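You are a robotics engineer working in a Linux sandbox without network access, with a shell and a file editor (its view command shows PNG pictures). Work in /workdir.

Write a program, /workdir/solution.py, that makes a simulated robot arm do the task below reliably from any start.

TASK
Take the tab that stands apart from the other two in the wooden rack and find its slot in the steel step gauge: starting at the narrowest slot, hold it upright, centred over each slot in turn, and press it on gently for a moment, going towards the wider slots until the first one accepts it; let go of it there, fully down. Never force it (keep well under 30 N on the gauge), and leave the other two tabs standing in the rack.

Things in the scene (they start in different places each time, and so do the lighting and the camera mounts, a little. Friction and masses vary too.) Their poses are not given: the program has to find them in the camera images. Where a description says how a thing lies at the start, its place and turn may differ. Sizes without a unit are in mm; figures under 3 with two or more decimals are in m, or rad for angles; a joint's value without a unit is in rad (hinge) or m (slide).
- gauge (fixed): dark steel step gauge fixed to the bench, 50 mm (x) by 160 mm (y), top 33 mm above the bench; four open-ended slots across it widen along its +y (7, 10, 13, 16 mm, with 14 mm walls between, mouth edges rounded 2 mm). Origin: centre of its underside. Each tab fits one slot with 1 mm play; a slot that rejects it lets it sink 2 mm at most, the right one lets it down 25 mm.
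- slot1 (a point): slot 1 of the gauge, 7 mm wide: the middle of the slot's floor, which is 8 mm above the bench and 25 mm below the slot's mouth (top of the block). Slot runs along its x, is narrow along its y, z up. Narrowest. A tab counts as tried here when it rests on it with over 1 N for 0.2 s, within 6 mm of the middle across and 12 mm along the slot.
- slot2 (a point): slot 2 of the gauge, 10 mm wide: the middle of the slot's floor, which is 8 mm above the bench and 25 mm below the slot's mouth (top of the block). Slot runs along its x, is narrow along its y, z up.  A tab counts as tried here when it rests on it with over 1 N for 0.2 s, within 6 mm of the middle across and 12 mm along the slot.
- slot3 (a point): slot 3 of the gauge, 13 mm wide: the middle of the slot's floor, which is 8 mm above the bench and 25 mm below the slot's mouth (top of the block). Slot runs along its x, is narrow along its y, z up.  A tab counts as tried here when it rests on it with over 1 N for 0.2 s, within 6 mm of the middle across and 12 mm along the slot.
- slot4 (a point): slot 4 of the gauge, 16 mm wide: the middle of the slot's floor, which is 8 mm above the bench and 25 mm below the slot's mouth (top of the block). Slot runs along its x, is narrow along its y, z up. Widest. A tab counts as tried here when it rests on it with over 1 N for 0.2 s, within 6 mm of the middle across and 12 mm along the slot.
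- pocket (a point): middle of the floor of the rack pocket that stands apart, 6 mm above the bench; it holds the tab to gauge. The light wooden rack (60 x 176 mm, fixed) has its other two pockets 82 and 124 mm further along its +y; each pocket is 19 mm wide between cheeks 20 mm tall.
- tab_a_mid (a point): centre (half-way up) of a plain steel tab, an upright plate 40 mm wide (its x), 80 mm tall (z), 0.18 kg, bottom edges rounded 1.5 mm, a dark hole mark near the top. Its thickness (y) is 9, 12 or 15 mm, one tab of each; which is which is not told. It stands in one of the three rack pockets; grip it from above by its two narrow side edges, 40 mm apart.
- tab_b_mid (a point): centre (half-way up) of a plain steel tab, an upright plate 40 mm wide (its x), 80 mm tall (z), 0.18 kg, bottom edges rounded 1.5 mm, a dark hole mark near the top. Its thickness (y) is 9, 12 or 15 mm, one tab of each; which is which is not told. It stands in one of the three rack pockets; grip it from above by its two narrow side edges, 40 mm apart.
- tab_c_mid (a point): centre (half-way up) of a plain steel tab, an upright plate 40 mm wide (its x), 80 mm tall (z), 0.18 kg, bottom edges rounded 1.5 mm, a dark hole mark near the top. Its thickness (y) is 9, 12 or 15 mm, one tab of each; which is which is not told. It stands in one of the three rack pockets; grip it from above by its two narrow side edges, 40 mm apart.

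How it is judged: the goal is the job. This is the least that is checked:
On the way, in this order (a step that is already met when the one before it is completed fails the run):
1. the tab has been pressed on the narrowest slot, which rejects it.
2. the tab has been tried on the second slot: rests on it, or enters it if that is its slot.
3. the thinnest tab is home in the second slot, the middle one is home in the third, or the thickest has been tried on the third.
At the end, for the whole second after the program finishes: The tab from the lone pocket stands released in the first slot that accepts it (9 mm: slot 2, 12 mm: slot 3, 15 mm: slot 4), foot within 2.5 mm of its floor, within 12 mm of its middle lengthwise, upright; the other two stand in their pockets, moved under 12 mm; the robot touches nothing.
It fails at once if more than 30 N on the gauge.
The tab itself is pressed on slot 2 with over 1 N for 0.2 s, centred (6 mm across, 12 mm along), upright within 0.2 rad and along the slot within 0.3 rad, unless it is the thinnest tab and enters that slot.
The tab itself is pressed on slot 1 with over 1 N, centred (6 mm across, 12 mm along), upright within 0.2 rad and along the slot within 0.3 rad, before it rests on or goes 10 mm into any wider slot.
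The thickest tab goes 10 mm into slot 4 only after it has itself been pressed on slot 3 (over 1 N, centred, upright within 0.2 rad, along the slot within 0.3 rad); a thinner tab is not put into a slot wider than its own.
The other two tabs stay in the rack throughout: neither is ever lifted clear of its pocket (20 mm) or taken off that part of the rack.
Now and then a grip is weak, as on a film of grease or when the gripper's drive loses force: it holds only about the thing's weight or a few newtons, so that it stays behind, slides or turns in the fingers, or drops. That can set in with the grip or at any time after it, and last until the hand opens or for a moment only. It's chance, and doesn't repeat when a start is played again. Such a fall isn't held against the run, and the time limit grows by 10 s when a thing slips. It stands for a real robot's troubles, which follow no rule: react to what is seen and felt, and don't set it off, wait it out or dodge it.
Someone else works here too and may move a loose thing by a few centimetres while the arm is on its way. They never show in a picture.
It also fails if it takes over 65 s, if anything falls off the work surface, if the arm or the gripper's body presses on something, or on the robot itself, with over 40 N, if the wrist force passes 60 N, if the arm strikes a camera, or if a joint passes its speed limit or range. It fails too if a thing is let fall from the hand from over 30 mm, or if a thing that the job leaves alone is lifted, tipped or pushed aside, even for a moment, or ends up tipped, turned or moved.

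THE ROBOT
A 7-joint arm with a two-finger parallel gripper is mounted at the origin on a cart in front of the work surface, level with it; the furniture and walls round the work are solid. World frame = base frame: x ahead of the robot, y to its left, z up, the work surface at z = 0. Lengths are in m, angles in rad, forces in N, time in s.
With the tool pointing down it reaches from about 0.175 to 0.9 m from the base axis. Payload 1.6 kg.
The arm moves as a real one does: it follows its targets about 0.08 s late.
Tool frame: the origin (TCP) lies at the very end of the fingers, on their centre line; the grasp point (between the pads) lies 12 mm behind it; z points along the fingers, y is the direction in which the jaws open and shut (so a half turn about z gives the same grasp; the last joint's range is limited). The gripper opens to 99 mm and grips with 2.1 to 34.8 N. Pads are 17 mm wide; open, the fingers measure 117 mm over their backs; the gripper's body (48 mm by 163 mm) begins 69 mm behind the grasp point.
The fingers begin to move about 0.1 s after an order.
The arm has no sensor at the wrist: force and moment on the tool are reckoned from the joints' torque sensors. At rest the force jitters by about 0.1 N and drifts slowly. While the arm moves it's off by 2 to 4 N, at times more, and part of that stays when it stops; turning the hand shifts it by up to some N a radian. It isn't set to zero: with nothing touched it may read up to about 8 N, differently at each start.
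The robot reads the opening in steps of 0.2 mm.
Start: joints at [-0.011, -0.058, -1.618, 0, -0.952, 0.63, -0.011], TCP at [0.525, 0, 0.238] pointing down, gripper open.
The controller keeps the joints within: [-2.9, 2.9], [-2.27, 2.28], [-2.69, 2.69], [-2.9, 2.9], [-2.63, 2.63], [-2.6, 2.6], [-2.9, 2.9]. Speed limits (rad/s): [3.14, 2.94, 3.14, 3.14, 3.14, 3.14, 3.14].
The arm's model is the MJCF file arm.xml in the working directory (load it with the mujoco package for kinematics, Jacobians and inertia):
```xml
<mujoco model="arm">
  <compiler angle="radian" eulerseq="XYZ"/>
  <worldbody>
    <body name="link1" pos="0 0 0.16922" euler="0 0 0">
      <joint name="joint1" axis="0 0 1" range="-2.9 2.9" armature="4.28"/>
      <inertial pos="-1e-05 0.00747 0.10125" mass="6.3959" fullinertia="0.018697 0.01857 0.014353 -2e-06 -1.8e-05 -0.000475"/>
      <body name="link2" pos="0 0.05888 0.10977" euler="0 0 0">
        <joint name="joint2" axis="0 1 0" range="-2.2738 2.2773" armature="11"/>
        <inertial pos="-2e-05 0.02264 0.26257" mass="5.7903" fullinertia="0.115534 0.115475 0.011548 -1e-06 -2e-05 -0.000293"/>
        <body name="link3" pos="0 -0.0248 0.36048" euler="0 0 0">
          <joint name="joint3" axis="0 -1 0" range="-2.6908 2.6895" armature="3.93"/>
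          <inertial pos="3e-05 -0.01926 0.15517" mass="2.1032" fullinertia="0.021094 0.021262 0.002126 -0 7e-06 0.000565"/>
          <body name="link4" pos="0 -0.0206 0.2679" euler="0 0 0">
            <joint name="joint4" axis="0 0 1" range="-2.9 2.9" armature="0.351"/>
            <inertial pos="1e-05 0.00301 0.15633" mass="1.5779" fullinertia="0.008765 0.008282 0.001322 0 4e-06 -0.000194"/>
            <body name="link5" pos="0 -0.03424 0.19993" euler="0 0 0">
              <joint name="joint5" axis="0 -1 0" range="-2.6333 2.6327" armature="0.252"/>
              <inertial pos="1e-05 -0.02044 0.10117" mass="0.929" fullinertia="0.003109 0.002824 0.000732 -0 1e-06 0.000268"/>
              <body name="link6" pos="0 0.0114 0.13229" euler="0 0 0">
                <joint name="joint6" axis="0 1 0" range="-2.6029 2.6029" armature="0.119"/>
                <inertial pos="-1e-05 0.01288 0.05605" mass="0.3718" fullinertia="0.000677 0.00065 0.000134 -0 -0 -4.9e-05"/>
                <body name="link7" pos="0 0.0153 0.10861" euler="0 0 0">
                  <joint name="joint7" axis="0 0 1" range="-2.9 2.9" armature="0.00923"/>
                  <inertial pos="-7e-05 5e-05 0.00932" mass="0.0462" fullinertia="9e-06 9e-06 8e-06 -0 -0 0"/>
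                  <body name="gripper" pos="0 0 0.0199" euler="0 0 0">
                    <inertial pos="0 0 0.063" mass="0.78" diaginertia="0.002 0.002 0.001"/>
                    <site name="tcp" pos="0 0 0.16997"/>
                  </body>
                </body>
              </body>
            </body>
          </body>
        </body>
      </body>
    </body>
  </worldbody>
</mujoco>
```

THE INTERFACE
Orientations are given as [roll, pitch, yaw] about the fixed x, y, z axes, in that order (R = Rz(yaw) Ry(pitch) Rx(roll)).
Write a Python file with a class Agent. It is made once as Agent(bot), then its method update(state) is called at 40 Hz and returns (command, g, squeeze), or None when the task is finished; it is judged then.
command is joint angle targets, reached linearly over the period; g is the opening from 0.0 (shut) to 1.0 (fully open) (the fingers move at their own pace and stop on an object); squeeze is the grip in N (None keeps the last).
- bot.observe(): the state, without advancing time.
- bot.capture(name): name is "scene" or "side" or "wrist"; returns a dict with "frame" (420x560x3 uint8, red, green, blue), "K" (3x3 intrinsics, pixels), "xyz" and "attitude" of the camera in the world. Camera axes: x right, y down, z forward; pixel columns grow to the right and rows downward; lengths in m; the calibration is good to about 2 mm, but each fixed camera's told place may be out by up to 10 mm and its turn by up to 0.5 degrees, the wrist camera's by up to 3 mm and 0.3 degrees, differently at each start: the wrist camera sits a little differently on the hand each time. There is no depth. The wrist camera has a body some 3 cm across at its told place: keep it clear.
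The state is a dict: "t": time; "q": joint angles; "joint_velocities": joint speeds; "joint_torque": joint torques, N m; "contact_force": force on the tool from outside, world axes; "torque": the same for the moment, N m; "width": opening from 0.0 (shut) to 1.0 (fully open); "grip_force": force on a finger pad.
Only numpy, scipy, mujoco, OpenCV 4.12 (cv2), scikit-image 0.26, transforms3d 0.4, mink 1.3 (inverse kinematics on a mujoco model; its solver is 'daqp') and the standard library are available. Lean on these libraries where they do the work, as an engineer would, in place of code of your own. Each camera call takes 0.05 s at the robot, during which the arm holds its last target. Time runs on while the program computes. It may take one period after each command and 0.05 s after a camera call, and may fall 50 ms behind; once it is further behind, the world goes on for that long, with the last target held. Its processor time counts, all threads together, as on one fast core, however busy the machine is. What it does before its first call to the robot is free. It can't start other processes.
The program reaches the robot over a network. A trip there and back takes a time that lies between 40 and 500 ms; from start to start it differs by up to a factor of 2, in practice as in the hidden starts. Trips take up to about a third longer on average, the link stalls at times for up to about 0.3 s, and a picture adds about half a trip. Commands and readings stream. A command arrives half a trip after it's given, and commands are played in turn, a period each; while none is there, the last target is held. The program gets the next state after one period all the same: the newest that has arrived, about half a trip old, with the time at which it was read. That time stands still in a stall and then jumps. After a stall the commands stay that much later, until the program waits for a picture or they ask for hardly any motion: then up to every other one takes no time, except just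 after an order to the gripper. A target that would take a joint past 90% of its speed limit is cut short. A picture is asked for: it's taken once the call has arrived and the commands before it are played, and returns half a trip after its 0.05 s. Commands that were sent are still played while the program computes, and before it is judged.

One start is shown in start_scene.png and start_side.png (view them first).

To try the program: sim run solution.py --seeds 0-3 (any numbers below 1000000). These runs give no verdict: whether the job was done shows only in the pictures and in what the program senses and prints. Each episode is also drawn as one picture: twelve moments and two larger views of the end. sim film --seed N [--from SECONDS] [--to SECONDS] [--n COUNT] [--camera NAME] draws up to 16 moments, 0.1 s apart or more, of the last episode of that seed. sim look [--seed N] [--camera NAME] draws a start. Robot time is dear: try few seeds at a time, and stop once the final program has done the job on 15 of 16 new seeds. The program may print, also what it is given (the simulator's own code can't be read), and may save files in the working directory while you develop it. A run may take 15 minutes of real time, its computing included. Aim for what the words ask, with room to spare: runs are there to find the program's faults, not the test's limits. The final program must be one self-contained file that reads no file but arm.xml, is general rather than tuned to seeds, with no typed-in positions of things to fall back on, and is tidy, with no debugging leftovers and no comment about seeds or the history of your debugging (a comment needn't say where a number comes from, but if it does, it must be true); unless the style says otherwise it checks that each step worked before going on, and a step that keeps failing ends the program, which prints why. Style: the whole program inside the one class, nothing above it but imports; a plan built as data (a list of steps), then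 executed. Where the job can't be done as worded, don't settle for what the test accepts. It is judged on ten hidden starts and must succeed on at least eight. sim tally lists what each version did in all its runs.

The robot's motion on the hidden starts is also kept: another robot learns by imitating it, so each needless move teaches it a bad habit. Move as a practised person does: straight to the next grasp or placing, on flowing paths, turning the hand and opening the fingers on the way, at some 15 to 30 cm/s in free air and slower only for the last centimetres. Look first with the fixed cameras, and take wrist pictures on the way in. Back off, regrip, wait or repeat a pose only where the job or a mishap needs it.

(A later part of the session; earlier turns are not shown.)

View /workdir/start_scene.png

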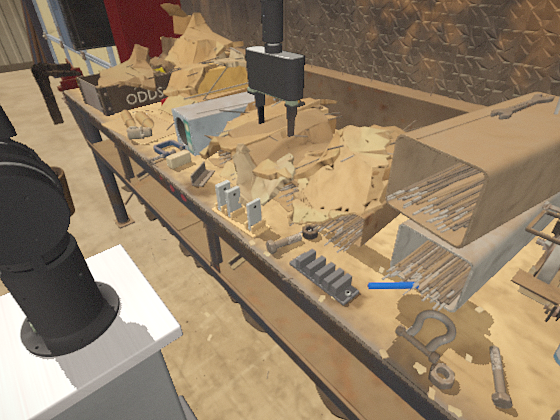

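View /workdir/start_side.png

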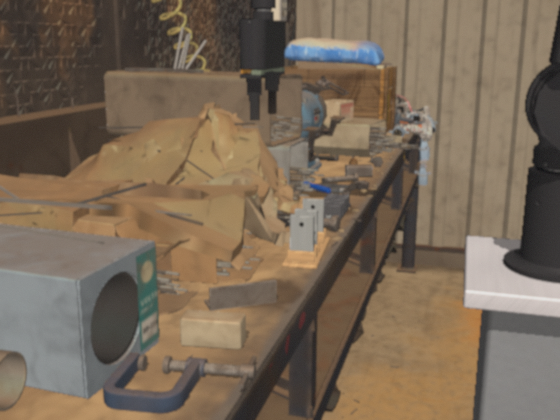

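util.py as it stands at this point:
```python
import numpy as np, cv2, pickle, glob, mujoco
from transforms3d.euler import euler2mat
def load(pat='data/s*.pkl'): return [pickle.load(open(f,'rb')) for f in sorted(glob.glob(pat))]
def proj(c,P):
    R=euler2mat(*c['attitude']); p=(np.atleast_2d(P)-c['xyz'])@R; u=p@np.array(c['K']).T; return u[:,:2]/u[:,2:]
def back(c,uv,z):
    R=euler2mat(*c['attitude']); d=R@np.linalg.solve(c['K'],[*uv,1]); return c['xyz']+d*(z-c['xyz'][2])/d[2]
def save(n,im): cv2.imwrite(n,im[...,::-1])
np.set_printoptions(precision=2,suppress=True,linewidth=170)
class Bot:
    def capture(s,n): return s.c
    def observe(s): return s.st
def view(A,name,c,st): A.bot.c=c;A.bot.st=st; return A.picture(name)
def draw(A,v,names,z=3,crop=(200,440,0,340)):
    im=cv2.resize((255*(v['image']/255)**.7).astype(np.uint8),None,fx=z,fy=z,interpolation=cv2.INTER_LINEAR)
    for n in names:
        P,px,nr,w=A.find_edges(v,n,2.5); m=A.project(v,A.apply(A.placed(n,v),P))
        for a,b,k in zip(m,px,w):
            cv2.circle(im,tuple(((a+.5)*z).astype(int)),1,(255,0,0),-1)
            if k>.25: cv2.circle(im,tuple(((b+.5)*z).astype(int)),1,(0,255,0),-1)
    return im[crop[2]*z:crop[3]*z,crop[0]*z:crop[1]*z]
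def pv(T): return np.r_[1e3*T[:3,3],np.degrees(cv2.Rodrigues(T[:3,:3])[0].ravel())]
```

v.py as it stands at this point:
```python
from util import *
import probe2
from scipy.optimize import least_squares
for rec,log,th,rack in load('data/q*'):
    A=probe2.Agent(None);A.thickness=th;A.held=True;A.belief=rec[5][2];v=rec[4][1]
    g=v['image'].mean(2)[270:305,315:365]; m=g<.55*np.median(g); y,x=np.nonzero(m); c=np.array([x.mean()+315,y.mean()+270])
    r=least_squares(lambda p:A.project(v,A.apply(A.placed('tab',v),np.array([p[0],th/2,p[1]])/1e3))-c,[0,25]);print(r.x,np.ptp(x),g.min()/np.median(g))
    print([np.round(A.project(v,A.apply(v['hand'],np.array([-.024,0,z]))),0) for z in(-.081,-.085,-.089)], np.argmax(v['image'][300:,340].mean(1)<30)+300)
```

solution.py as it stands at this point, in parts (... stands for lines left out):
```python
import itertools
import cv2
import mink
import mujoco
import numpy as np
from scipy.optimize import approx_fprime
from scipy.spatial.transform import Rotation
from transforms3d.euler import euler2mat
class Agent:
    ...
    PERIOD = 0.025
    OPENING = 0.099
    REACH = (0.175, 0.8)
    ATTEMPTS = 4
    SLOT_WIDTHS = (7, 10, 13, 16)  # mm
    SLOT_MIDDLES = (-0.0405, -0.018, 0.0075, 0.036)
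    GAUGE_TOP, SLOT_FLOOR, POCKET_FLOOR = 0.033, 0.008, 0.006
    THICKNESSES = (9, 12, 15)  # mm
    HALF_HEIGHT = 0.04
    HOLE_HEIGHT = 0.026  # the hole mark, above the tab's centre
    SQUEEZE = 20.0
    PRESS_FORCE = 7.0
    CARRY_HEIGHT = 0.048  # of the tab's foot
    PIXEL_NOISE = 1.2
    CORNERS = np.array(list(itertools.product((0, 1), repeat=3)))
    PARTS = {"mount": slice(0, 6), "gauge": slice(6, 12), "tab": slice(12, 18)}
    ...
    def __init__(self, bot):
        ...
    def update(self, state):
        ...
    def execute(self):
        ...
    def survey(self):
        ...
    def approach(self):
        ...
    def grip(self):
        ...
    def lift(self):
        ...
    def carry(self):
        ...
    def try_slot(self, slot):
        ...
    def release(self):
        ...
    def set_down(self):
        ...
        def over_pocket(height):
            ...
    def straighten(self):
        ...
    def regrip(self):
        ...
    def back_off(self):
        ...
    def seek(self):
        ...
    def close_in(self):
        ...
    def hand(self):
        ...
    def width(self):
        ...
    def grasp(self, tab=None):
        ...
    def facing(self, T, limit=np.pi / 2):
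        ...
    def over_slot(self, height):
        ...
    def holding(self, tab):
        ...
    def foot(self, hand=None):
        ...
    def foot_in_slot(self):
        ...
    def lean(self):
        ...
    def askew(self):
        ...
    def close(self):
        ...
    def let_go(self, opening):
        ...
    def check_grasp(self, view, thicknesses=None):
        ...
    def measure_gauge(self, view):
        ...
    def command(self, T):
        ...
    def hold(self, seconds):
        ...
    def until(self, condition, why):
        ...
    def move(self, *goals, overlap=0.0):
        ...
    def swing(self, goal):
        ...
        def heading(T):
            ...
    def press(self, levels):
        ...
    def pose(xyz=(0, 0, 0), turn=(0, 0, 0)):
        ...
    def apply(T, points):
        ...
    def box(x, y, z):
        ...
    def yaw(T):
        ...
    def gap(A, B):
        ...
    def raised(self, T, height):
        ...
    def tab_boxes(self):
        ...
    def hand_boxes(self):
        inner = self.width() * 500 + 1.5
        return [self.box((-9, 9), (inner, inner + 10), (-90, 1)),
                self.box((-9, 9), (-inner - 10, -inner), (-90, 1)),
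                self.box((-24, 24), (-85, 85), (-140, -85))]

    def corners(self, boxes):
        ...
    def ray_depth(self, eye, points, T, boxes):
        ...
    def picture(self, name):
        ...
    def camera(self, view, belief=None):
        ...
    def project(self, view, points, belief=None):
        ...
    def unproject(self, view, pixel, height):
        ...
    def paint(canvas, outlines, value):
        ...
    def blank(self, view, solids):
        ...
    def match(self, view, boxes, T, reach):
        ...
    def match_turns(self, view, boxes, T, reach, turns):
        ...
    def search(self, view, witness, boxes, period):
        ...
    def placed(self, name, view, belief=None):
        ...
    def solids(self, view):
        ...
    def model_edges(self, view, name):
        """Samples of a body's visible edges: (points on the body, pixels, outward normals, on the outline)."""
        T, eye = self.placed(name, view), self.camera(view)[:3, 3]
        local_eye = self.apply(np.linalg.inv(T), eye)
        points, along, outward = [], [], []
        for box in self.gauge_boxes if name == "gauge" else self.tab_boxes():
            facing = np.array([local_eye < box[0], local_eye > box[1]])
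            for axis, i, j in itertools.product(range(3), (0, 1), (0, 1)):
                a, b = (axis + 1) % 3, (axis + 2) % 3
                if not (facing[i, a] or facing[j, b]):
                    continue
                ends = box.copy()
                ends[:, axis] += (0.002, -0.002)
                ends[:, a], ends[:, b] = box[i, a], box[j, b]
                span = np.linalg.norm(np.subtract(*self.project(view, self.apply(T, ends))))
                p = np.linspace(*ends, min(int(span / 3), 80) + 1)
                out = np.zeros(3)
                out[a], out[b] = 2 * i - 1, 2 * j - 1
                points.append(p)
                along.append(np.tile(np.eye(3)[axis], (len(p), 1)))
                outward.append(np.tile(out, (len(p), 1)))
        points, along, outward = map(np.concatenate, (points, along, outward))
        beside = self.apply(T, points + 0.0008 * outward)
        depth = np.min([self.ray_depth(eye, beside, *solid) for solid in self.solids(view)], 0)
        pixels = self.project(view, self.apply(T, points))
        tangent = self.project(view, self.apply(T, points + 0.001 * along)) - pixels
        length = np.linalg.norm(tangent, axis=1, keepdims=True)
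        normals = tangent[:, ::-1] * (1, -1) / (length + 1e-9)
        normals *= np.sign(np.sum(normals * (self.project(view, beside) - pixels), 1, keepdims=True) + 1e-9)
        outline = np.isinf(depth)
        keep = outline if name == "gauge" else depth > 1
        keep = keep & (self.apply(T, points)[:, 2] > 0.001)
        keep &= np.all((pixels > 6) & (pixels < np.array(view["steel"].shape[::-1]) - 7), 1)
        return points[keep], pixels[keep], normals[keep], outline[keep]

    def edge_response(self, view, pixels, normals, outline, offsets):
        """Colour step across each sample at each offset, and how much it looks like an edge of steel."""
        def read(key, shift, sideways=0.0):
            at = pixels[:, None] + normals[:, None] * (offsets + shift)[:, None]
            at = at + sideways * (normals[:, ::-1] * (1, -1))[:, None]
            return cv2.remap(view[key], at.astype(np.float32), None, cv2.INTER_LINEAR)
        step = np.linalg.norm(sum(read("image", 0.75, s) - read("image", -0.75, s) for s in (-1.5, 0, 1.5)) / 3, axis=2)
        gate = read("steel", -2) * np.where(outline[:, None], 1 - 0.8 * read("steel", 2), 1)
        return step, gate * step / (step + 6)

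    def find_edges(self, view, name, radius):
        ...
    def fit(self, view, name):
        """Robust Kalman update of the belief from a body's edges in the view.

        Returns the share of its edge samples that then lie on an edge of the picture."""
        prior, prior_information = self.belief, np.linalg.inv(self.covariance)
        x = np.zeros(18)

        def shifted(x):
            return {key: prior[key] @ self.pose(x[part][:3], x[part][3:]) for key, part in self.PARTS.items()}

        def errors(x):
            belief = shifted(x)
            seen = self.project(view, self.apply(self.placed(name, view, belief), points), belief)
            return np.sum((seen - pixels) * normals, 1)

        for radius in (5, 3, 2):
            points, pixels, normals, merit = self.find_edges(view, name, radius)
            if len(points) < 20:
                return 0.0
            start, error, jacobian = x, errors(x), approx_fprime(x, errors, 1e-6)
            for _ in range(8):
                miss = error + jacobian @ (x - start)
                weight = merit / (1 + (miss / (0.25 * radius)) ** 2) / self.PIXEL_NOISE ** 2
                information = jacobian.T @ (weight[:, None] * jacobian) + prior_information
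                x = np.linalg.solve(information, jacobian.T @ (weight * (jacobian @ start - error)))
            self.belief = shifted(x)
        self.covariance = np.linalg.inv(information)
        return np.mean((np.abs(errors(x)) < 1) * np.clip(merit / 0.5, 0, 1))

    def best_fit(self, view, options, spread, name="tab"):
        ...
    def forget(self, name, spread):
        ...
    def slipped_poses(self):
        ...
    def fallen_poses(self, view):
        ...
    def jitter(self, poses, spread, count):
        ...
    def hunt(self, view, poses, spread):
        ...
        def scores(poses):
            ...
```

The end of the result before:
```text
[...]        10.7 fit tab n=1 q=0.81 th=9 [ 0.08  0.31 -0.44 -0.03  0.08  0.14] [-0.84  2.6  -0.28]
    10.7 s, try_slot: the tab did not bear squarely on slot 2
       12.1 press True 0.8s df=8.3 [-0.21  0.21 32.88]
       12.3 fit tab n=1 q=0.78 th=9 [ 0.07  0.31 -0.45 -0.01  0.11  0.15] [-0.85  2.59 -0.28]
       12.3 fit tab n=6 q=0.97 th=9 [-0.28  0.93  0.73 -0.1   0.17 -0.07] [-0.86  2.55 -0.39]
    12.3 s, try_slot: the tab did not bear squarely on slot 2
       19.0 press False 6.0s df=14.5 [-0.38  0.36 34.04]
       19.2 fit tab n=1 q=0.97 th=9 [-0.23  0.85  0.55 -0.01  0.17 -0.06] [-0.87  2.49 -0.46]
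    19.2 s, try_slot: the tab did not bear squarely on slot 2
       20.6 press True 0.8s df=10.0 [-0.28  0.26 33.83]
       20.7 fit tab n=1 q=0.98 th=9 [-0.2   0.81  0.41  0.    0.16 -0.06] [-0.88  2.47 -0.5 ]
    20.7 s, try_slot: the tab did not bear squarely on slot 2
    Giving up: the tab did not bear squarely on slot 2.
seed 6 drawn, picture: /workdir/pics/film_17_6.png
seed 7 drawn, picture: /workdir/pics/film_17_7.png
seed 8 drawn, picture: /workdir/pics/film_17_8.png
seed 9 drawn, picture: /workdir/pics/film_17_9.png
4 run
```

```bash
cd /workdir; cat >> util.py <<'E'
def agent(r):
    import solution
    A=solution.Agent(None);A.belief=dict(r['belief']);A.held=r['held'];A.thickness=r['th'];A.rack=r['rack'];return A
E
cat > v.py <<'E'
from util import *
ims=[]
for rec,log in load('data/r*'):
    r=[rec[0],rec[1],[x for x in rec if x['name']=='gauge'][0]]
    ims.append(np.hstack([draw(agent(x),x['view'],['tab'],3,(250,440,y,y+160)) for x,y in zip(r,(140,200,200))]))
save('pics/a.png',np.vstack(ims))
E
python v.py
```

View /workdir/pics/a.png

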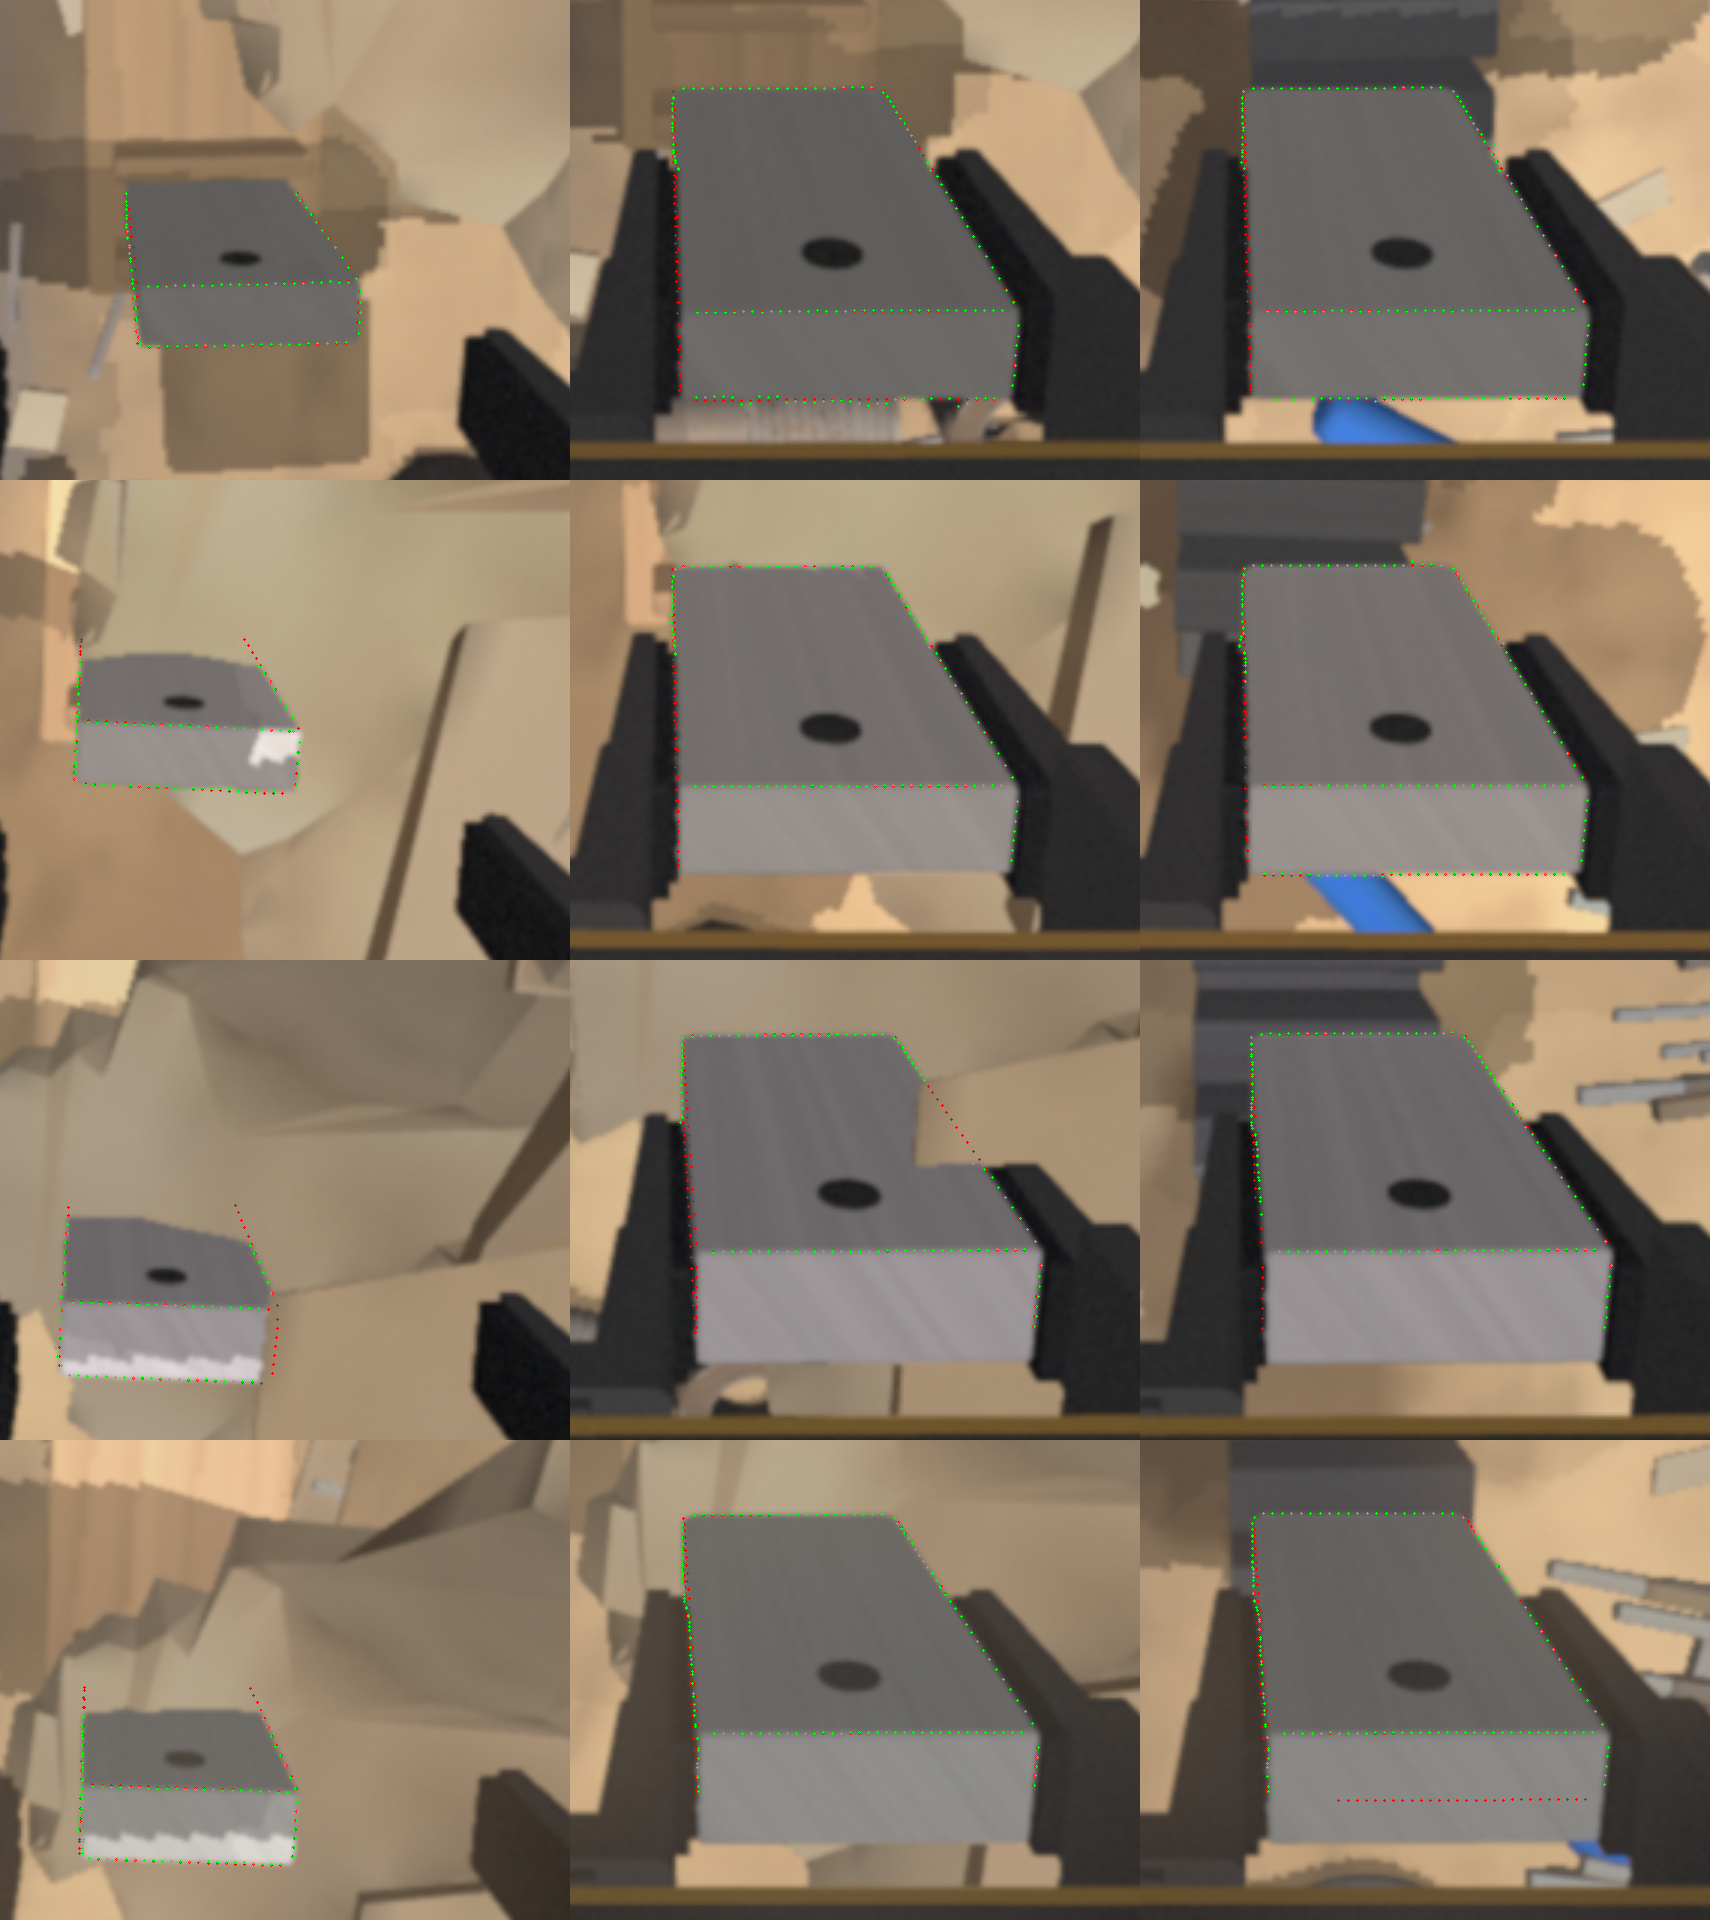

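```bash
cd /workdir; python - <<'E'
s=open('solution.py').read()
s=s.replace("(-140, -85))]","(-140, -92))]")
s=s.replace('''        return points[keep], pixels[keep], normals[keep], outline[keep]''','''        return points[keep], pixels[keep], normals[keep], outline[keep] * (0.8 if name == "gauge" else 0.4)''')
s=s.replace('''np.where(outline[:, None], 1 - 0.8 * read("steel", 2), 1)''','''(1 - outline[:, None] * read("steel", 2))''')
s=s.replace("np.clip(merit / 0.5, 0, 1))","np.clip(merit / 0.4, 0, 1))")
open('solution.py','w').write(s)
E
cat > v.py <<'E'
from util import *
for rec,log in load('data/r*'):
    print()
    for r in [rec[0],rec[1],[x for i,x in enumerate(rec) if i+1<len(rec) and rec[i+1]['name']=='gauge'][0]]:
        A=agent(r);o=[]
        for th in (9,12,15):
            A.belief,A.covariance,A.thickness=r['pre']
            T=[x[0] for x in r['options'] if x[1]==th] or [r['options'][0][0]]
            sp=r['spread'] if not A.held else [.0003,.001,.0003,.006,.003,.003]
            o.append(A.best_fit(r['view'],[(T[0],th)],sp))
        print(np.array(o))
for rec,log in load('data/r*'):
    if 16<log[-1][0]['t']<18 and abs(rec[0]['belief']['tab'][0,3]-.4705)<.001:
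        for st,T,H in log[::3]:
            if 6.7<st['t']<15.2: print(round(st['t'],2),1e3*T[:3,3],1e3*(H-T)[:3,3],st['contact_force'])
E
python v.py
```

```text

[0.73 0.91 0.68]
[0.81 0.98 0.93]
[0.81 0.98 0.87]

[0.6  0.89 0.42]
[0.83 1.   0.96]
[0.81 0.97 0.94]

[0.51 0.61 0.8 ]
[0.52 0.81 0.76]
[0.73 0.86 0.93]

[0.51 0.65 0.87]
[0.77 0.87 0.87]
[0.92 0.87 0.95]
6.85 [ 459.94 -281.26   86.17] [0.35 0.2  0.53] [ 4.07  1.26 -1.12]
6.92 [ 457.42 -280.8    84.17] [ 2.95 -0.29  2.57] [ 4.45  1.3  -1.25]
7.0 [ 453.91 -280.16   81.36] [ 6.53 -0.96  5.44] [ 4.34  1.55 -1.07]
7.08 [ 451.46 -279.72   78.26] [ 8.5  -1.36  7.81] [ 4.79  2.69 -1.08]
7.15 [ 450.95 -279.62   75.56] [ 6.13 -0.86  7.94] [5.19 0.28 0.78]
7.22 [ 450.95 -279.62   74.15] [1.97 0.23 5.93] [5.81 0.77 1.06]
7.3 [ 450.95 -279.62   74.06] [-0.45  0.82  3.06] [ 4.17  0.79 -0.55]
7.38 [ 450.95 -279.62   73.9 ] [-0.37  0.53  1.31] [ 3.88 -1.29  1.25]
7.45 [ 450.95 -279.62   73.67] [-0.12  0.38  0.38] [ 4.44 -0.27  2.36]
7.53 [ 450.95 -279.62   73.42] [-0.25  0.45  0.11] [4.29 0.28 3.32]
7.6 [ 450.95 -279.62   73.14] [-0.15  0.38  0.32] [4.4  0.56 3.43]
7.67 [ 450.95 -279.62   72.85] [0.02 0.24 0.6 ] [4.13 1.12 3.45]
7.75 [ 450.95 -279.62   72.54] [0.1  0.13 0.82] [4.08 1.19 3.27]
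7.83 [ 450.95 -279.62   72.23] [0.2  0.02 0.98] [4.09 1.17 3.51]
7.9 [ 450.95 -279.62   71.92] [ 0.3  -0.08  1.09] [4.06 0.89 3.24]
7.97 [ 450.95 -279.62   71.61] [ 0.42 -0.17  1.19] [4.03 0.84 3.58]
8.05 [ 450.95 -279.62   71.3 ] [ 0.44 -0.22  1.2 ] [4.02 0.34 3.65]
8.12 [ 450.95 -279.62   71.  ] [ 0.33 -0.15  1.08] [ 3.57 -0.11  3.43]
8.2 [ 450.95 -279.62   70.69] [ 0.18 -0.08  0.95] [ 4.13 -0.49  3.12]
8.28 [ 450.95 -279.62   70.42] [ 0.15 -0.11  0.95] [3.76 0.37 6.26]
8.35 [ 450.95 -279.62   70.23] [ 0.24 -0.22  1.13] [3.98 0.26 6.1 ]
8.43 [ 450.95 -279.62   70.07] [ 0.48 -0.41  1.24] [3.65 0.35 7.28]
8.5 [ 450.95 -279.62   69.98] [ 0.69 -0.64  1.26] [3.3  0.43 8.41]
8.57 [ 450.95 -279.62   69.96] [ 0.82 -0.79  1.22] [ 2.79  0.13 11.14]
8.65 [ 450.95 -279.62   69.99] [ 0.81 -0.82  1.17] [ 2.85  0.28 11.51]
8.92 [ 450.95 -279.62   71.36] [ 0.83 -0.82 -0.2 ] [ 2.84  0.38 11.59]
8.99 [ 450.95 -279.62   74.72] [ 0.81 -0.82 -3.55] [ 2.89  0.33 11.58]
9.07 [ 450.82 -278.67   77.86] [ 0.94 -1.76 -6.67] [3.16 0.26 9.71]
9.14 [ 450.25 -274.55   78.78] [ 0.65 -5.31 -7.11] [4.91 0.   0.79]
9.22 [ 449.34 -267.98   78.55] [  0.15 -10.96  -4.62] [ 3.9  -0.2  -0.05]
9.29 [ 448.46 -261.61   78.3 ] [  1.6  -16.17  -1.1 ] [ 3.57  0.94 -0.76]
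9.37 [ 447.95 -257.94   77.09] [  2.3  -15.17   1.82] [ 4.33 -0.1   1.21]
9.44 [ 447.86 -257.28   74.77] [ 1.1  -8.38  3.93] [2.42 1.11 0.06]
9.52 [ 447.86 -257.28   73.3 ] [-0.1  -2.02  4.86] [ 2.67  1.27 -0.86]
9.59 [ 447.86 -257.28   73.18] [-0.19  0.67  3.86] [ 4.38  1.98 -0.97]
9.67 [ 447.86 -257.28   73.1 ] [0.02 0.77 1.95] [4.19 1.36 0.93]
9.74 [ 447.86 -257.28   72.84] [0.07 0.75 0.42] [4.89 1.04 0.81]
9.82 [ 447.86 -257.28   72.6 ] [-0.19  0.78 -0.14] [4.53 0.42 2.71]
9.89 [ 447.86 -257.28   72.32] [-0.1   0.54  0.09] [4.67 0.93 2.25]
9.97 [ 447.86 -257.28   72.01] [0.04 0.24 0.43] [4.53 1.25 1.89]
10.04 [ 447.86 -257.28   71.68] [0.15 0.1  0.72] [3.81 1.07 1.56]
10.12 [ 447.86 -257.28   71.37] [ 0.19 -0.01  0.91] [3.24 1.39 1.91]
10.19 [ 447.86 -257.28   71.07] [ 0.15 -0.05  1.02] [3.23 1.27 2.2 ]
10.27 [ 447.86 -257.28   70.76] [ 0.12 -0.04  1.02] [3.74 1.15 2.42]
10.34 [ 447.86 -257.28   70.45] [ 0.08 -0.03  0.95] [3.88 0.68 2.13]
10.42 [ 447.86 -257.28   70.16] [ 0.07 -0.05  0.89] [3.7  0.26 3.39]
10.49 [ 447.86 -257.28   69.9 ] [ 0.27 -0.32  0.99] [3.8 0.2 3.2]
10.57 [ 447.86 -257.28   69.67] [ 0.4  -0.51  1.02] [ 3.52 -0.07  4.05]
10.64 [ 447.86 -257.28   69.48] [ 0.52 -0.65  1.01] [ 4.12 -0.36  5.17]
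10.72 [ 447.86 -257.28   69.32] [ 0.61 -0.79  0.99] [ 3.96 -0.99  6.17]
10.79 [ 447.86 -257.28   69.28] [ 0.63 -0.8   0.99] [ 4.01 -0.74  8.37]
10.87 [ 447.86 -257.28   69.27] [ 0.63 -0.81  0.99] [ 4.   -0.94  9.12]
10.94 [ 447.86 -257.28   69.3 ] [ 0.62 -0.82  0.92] [ 3.89 -0.91 10.4 ]
11.21 [ 447.86 -257.28   70.71] [ 0.63 -0.82 -0.47] [ 3.88 -0.82 10.36]
11.28 [ 447.86 -257.28   74.22] [ 0.64 -0.8  -3.99] [ 3.86 -0.81 10.38]
11.36 [ 447.76 -256.57   77.69] [ 0.71 -1.5  -7.45] [ 4.1  -0.99  7.87]
11.43 [ 447.23 -252.72   78.92] [ 0.47 -4.85 -7.97] [4.18 0.97 1.54]
11.51 [ 446.29 -245.94   78.73] [ -0.48 -10.34  -5.21] [ 3.89  0.03 -0.76]
11.58 [ 445.29 -238.65   78.51] [  1.22 -16.68  -1.51] [ 4.93 -0.96 -1.5 ]
11.66 [ 444.59 -233.61   77.85] [  2.37 -17.4    1.19] [ 4.86 -1.49 -0.8 ]
11.73 [ 444.37 -232.01   75.76] [  1.46 -11.24   3.14] [ 5.05 -0.41  1.49]
11.81 [ 444.36 -231.98   73.76] [-0.02 -3.68  4.6 ] [ 4.38 -0.36  0.71]
11.88 [ 444.36 -231.98   73.31] [-0.21  0.24  4.38] [ 3.8  -0.29  0.66]
11.96 [ 444.36 -231.98   73.31] [-0.11  0.92  2.61] [ 4.64 -0.61  0.94]
12.03 [ 444.36 -231.98   73.  ] [0.11 0.81 0.9 ] [4.02 0.14 0.91]
12.11 [ 444.36 -231.98   72.68] [-0.2   0.82  0.05] [ 2.96 -0.1   0.82]
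12.18 [ 444.36 -231.98   72.37] [-0.15  0.62  0.17] [3.05 0.16 0.87]
12.26 [ 444.36 -231.98   72.07] [0.08 0.34 0.5 ] [3.66 0.53 1.69]
12.33 [ 444.36 -231.98   71.77] [0.18 0.19 0.73] [3.58 0.73 1.65]
12.41 [ 444.36 -231.98   71.47] [0.16 0.12 0.84] [3.55 0.15 1.72]
12.48 [ 444.36 -231.98   71.17] [0.14 0.09 0.92] [3.67 0.47 1.98]
12.56 [ 444.36 -231.98   70.86] [0.12 0.09 0.94] [3.86 0.4  2.  ]
12.63 [ 444.36 -231.98   70.55] [0.1  0.1  0.89] [3.99 0.58 2.01]
12.71 [ 444.36 -231.98   70.25] [0.09 0.1  0.84] [4.47 0.32 1.86]
12.78 [ 444.36 -231.98   69.93] [0.08 0.11 0.82] [5.01 0.75 1.58]
12.86 [ 444.36 -231.98   69.61] [0.03 0.05 0.8 ] [4.43 0.53 1.63]
12.93 [ 444.36 -231.98   69.29] [0.04 0.04 0.83] [4.48 1.42 1.56]
13.01 [ 444.36 -231.98   68.96] [ 0.09 -0.07  0.88] [4.98 0.88 1.51]
13.08 [ 444.36 -231.98   68.61] [ 0.18 -0.15  0.95] [4.33 0.77 1.21]
13.16 [ 444.36 -231.98   68.27] [ 0.26 -0.27  1.02] [4.7  0.8  1.18]
13.23 [ 444.36 -231.98   67.61] [ 0.24 -0.33  1.34] [5.13 0.6  0.62]
13.31 [ 444.36 -231.98   66.06] [ 0.26 -0.37  2.55] [5.29 0.29 0.46]
13.38 [ 444.36 -231.98   64.19] [ 0.27 -0.42  4.  ] [ 5.36 -0.95  0.84]
13.46 [ 444.36 -231.98   62.31] [ 0.33 -0.44  4.97] [ 5.57 -0.15  1.15]
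13.53 [ 444.36 -231.98   60.44] [ 0.28 -0.44  5.1 ] [ 4.95 -1.89  2.02]
13.61 [ 444.36 -231.98   58.56] [ 0.24 -0.42  4.87] [ 4.83 -0.92  2.72]
13.68 [ 444.36 -231.98   56.69] [ 0.22 -0.41  4.71] [4.86 0.12 1.97]
13.76 [ 444.36 -231.98   54.81] [ 0.2  -0.42  4.7 ] [ 3.75 -0.21  2.35]
13.83 [ 444.36 -231.98   52.94] [ 0.2  -0.42  4.76] [4.94 0.49 1.33]
13.91 [ 444.36 -231.98   51.06] [ 0.2  -0.43  4.81] [ 5.18 -0.19  1.58]
13.98 [ 444.36 -231.98   49.19] [ 0.22 -0.43  4.87] [ 5.23 -0.93  1.56]
14.06 [ 444.36 -231.98   48.56] [ 0.21 -0.43  3.62] [ 5.13 -0.42  1.62]
14.13 [ 444.36 -231.98   48.46] [ 0.18 -0.43  1.83] [ 4.46 -1.47  1.96]
14.21 [ 444.36 -231.98   48.14] [ 0.13 -0.42  0.54] [ 5.48 -3.12  1.38]
14.28 [ 444.36 -231.98   47.81] [ 0.12 -0.43  0.43] [ 4.99 -3.31  1.64]
14.36 [ 444.36 -231.98   47.49] [ 0.12 -0.4   0.73] [ 4.94 -3.2   1.64]
14.43 [ 444.36 -231.98   47.18] [ 0.12 -0.43  1.  ] [ 5.05 -3.15  1.5 ]
14.51 [ 444.36 -231.98   46.86] [ 0.14 -0.43  1.12] [ 5.24 -2.68  1.68]
14.58 [ 444.36 -231.98   46.55] [ 0.16 -0.42  1.13] [ 5.31 -2.58  1.43]
14.66 [ 444.36 -231.98   46.22] [ 0.13 -0.42  1.05] [ 5.75 -2.87  1.57]
14.73 [ 444.36 -231.98   45.91] [ 0.12 -0.42  0.96] [ 5.92 -4.1   1.41]
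14.81 [ 444.36 -231.98   45.58] [ 0.12 -0.43  0.94] [ 5.69 -4.14  1.27]
14.88 [ 444.36 -231.98   45.46] [ 0.14 -0.42  0.95] [ 4.55 -3.55  7.06]
14.96 [ 444.36 -231.98   45.41] [ 0.13 -0.43  0.99] [ 4.21 -3.4   7.71]
15.03 [ 444.36 -231.98   45.41] [ 0.14 -0.45  0.99] [ 3.77 -3.21  9.65]
```

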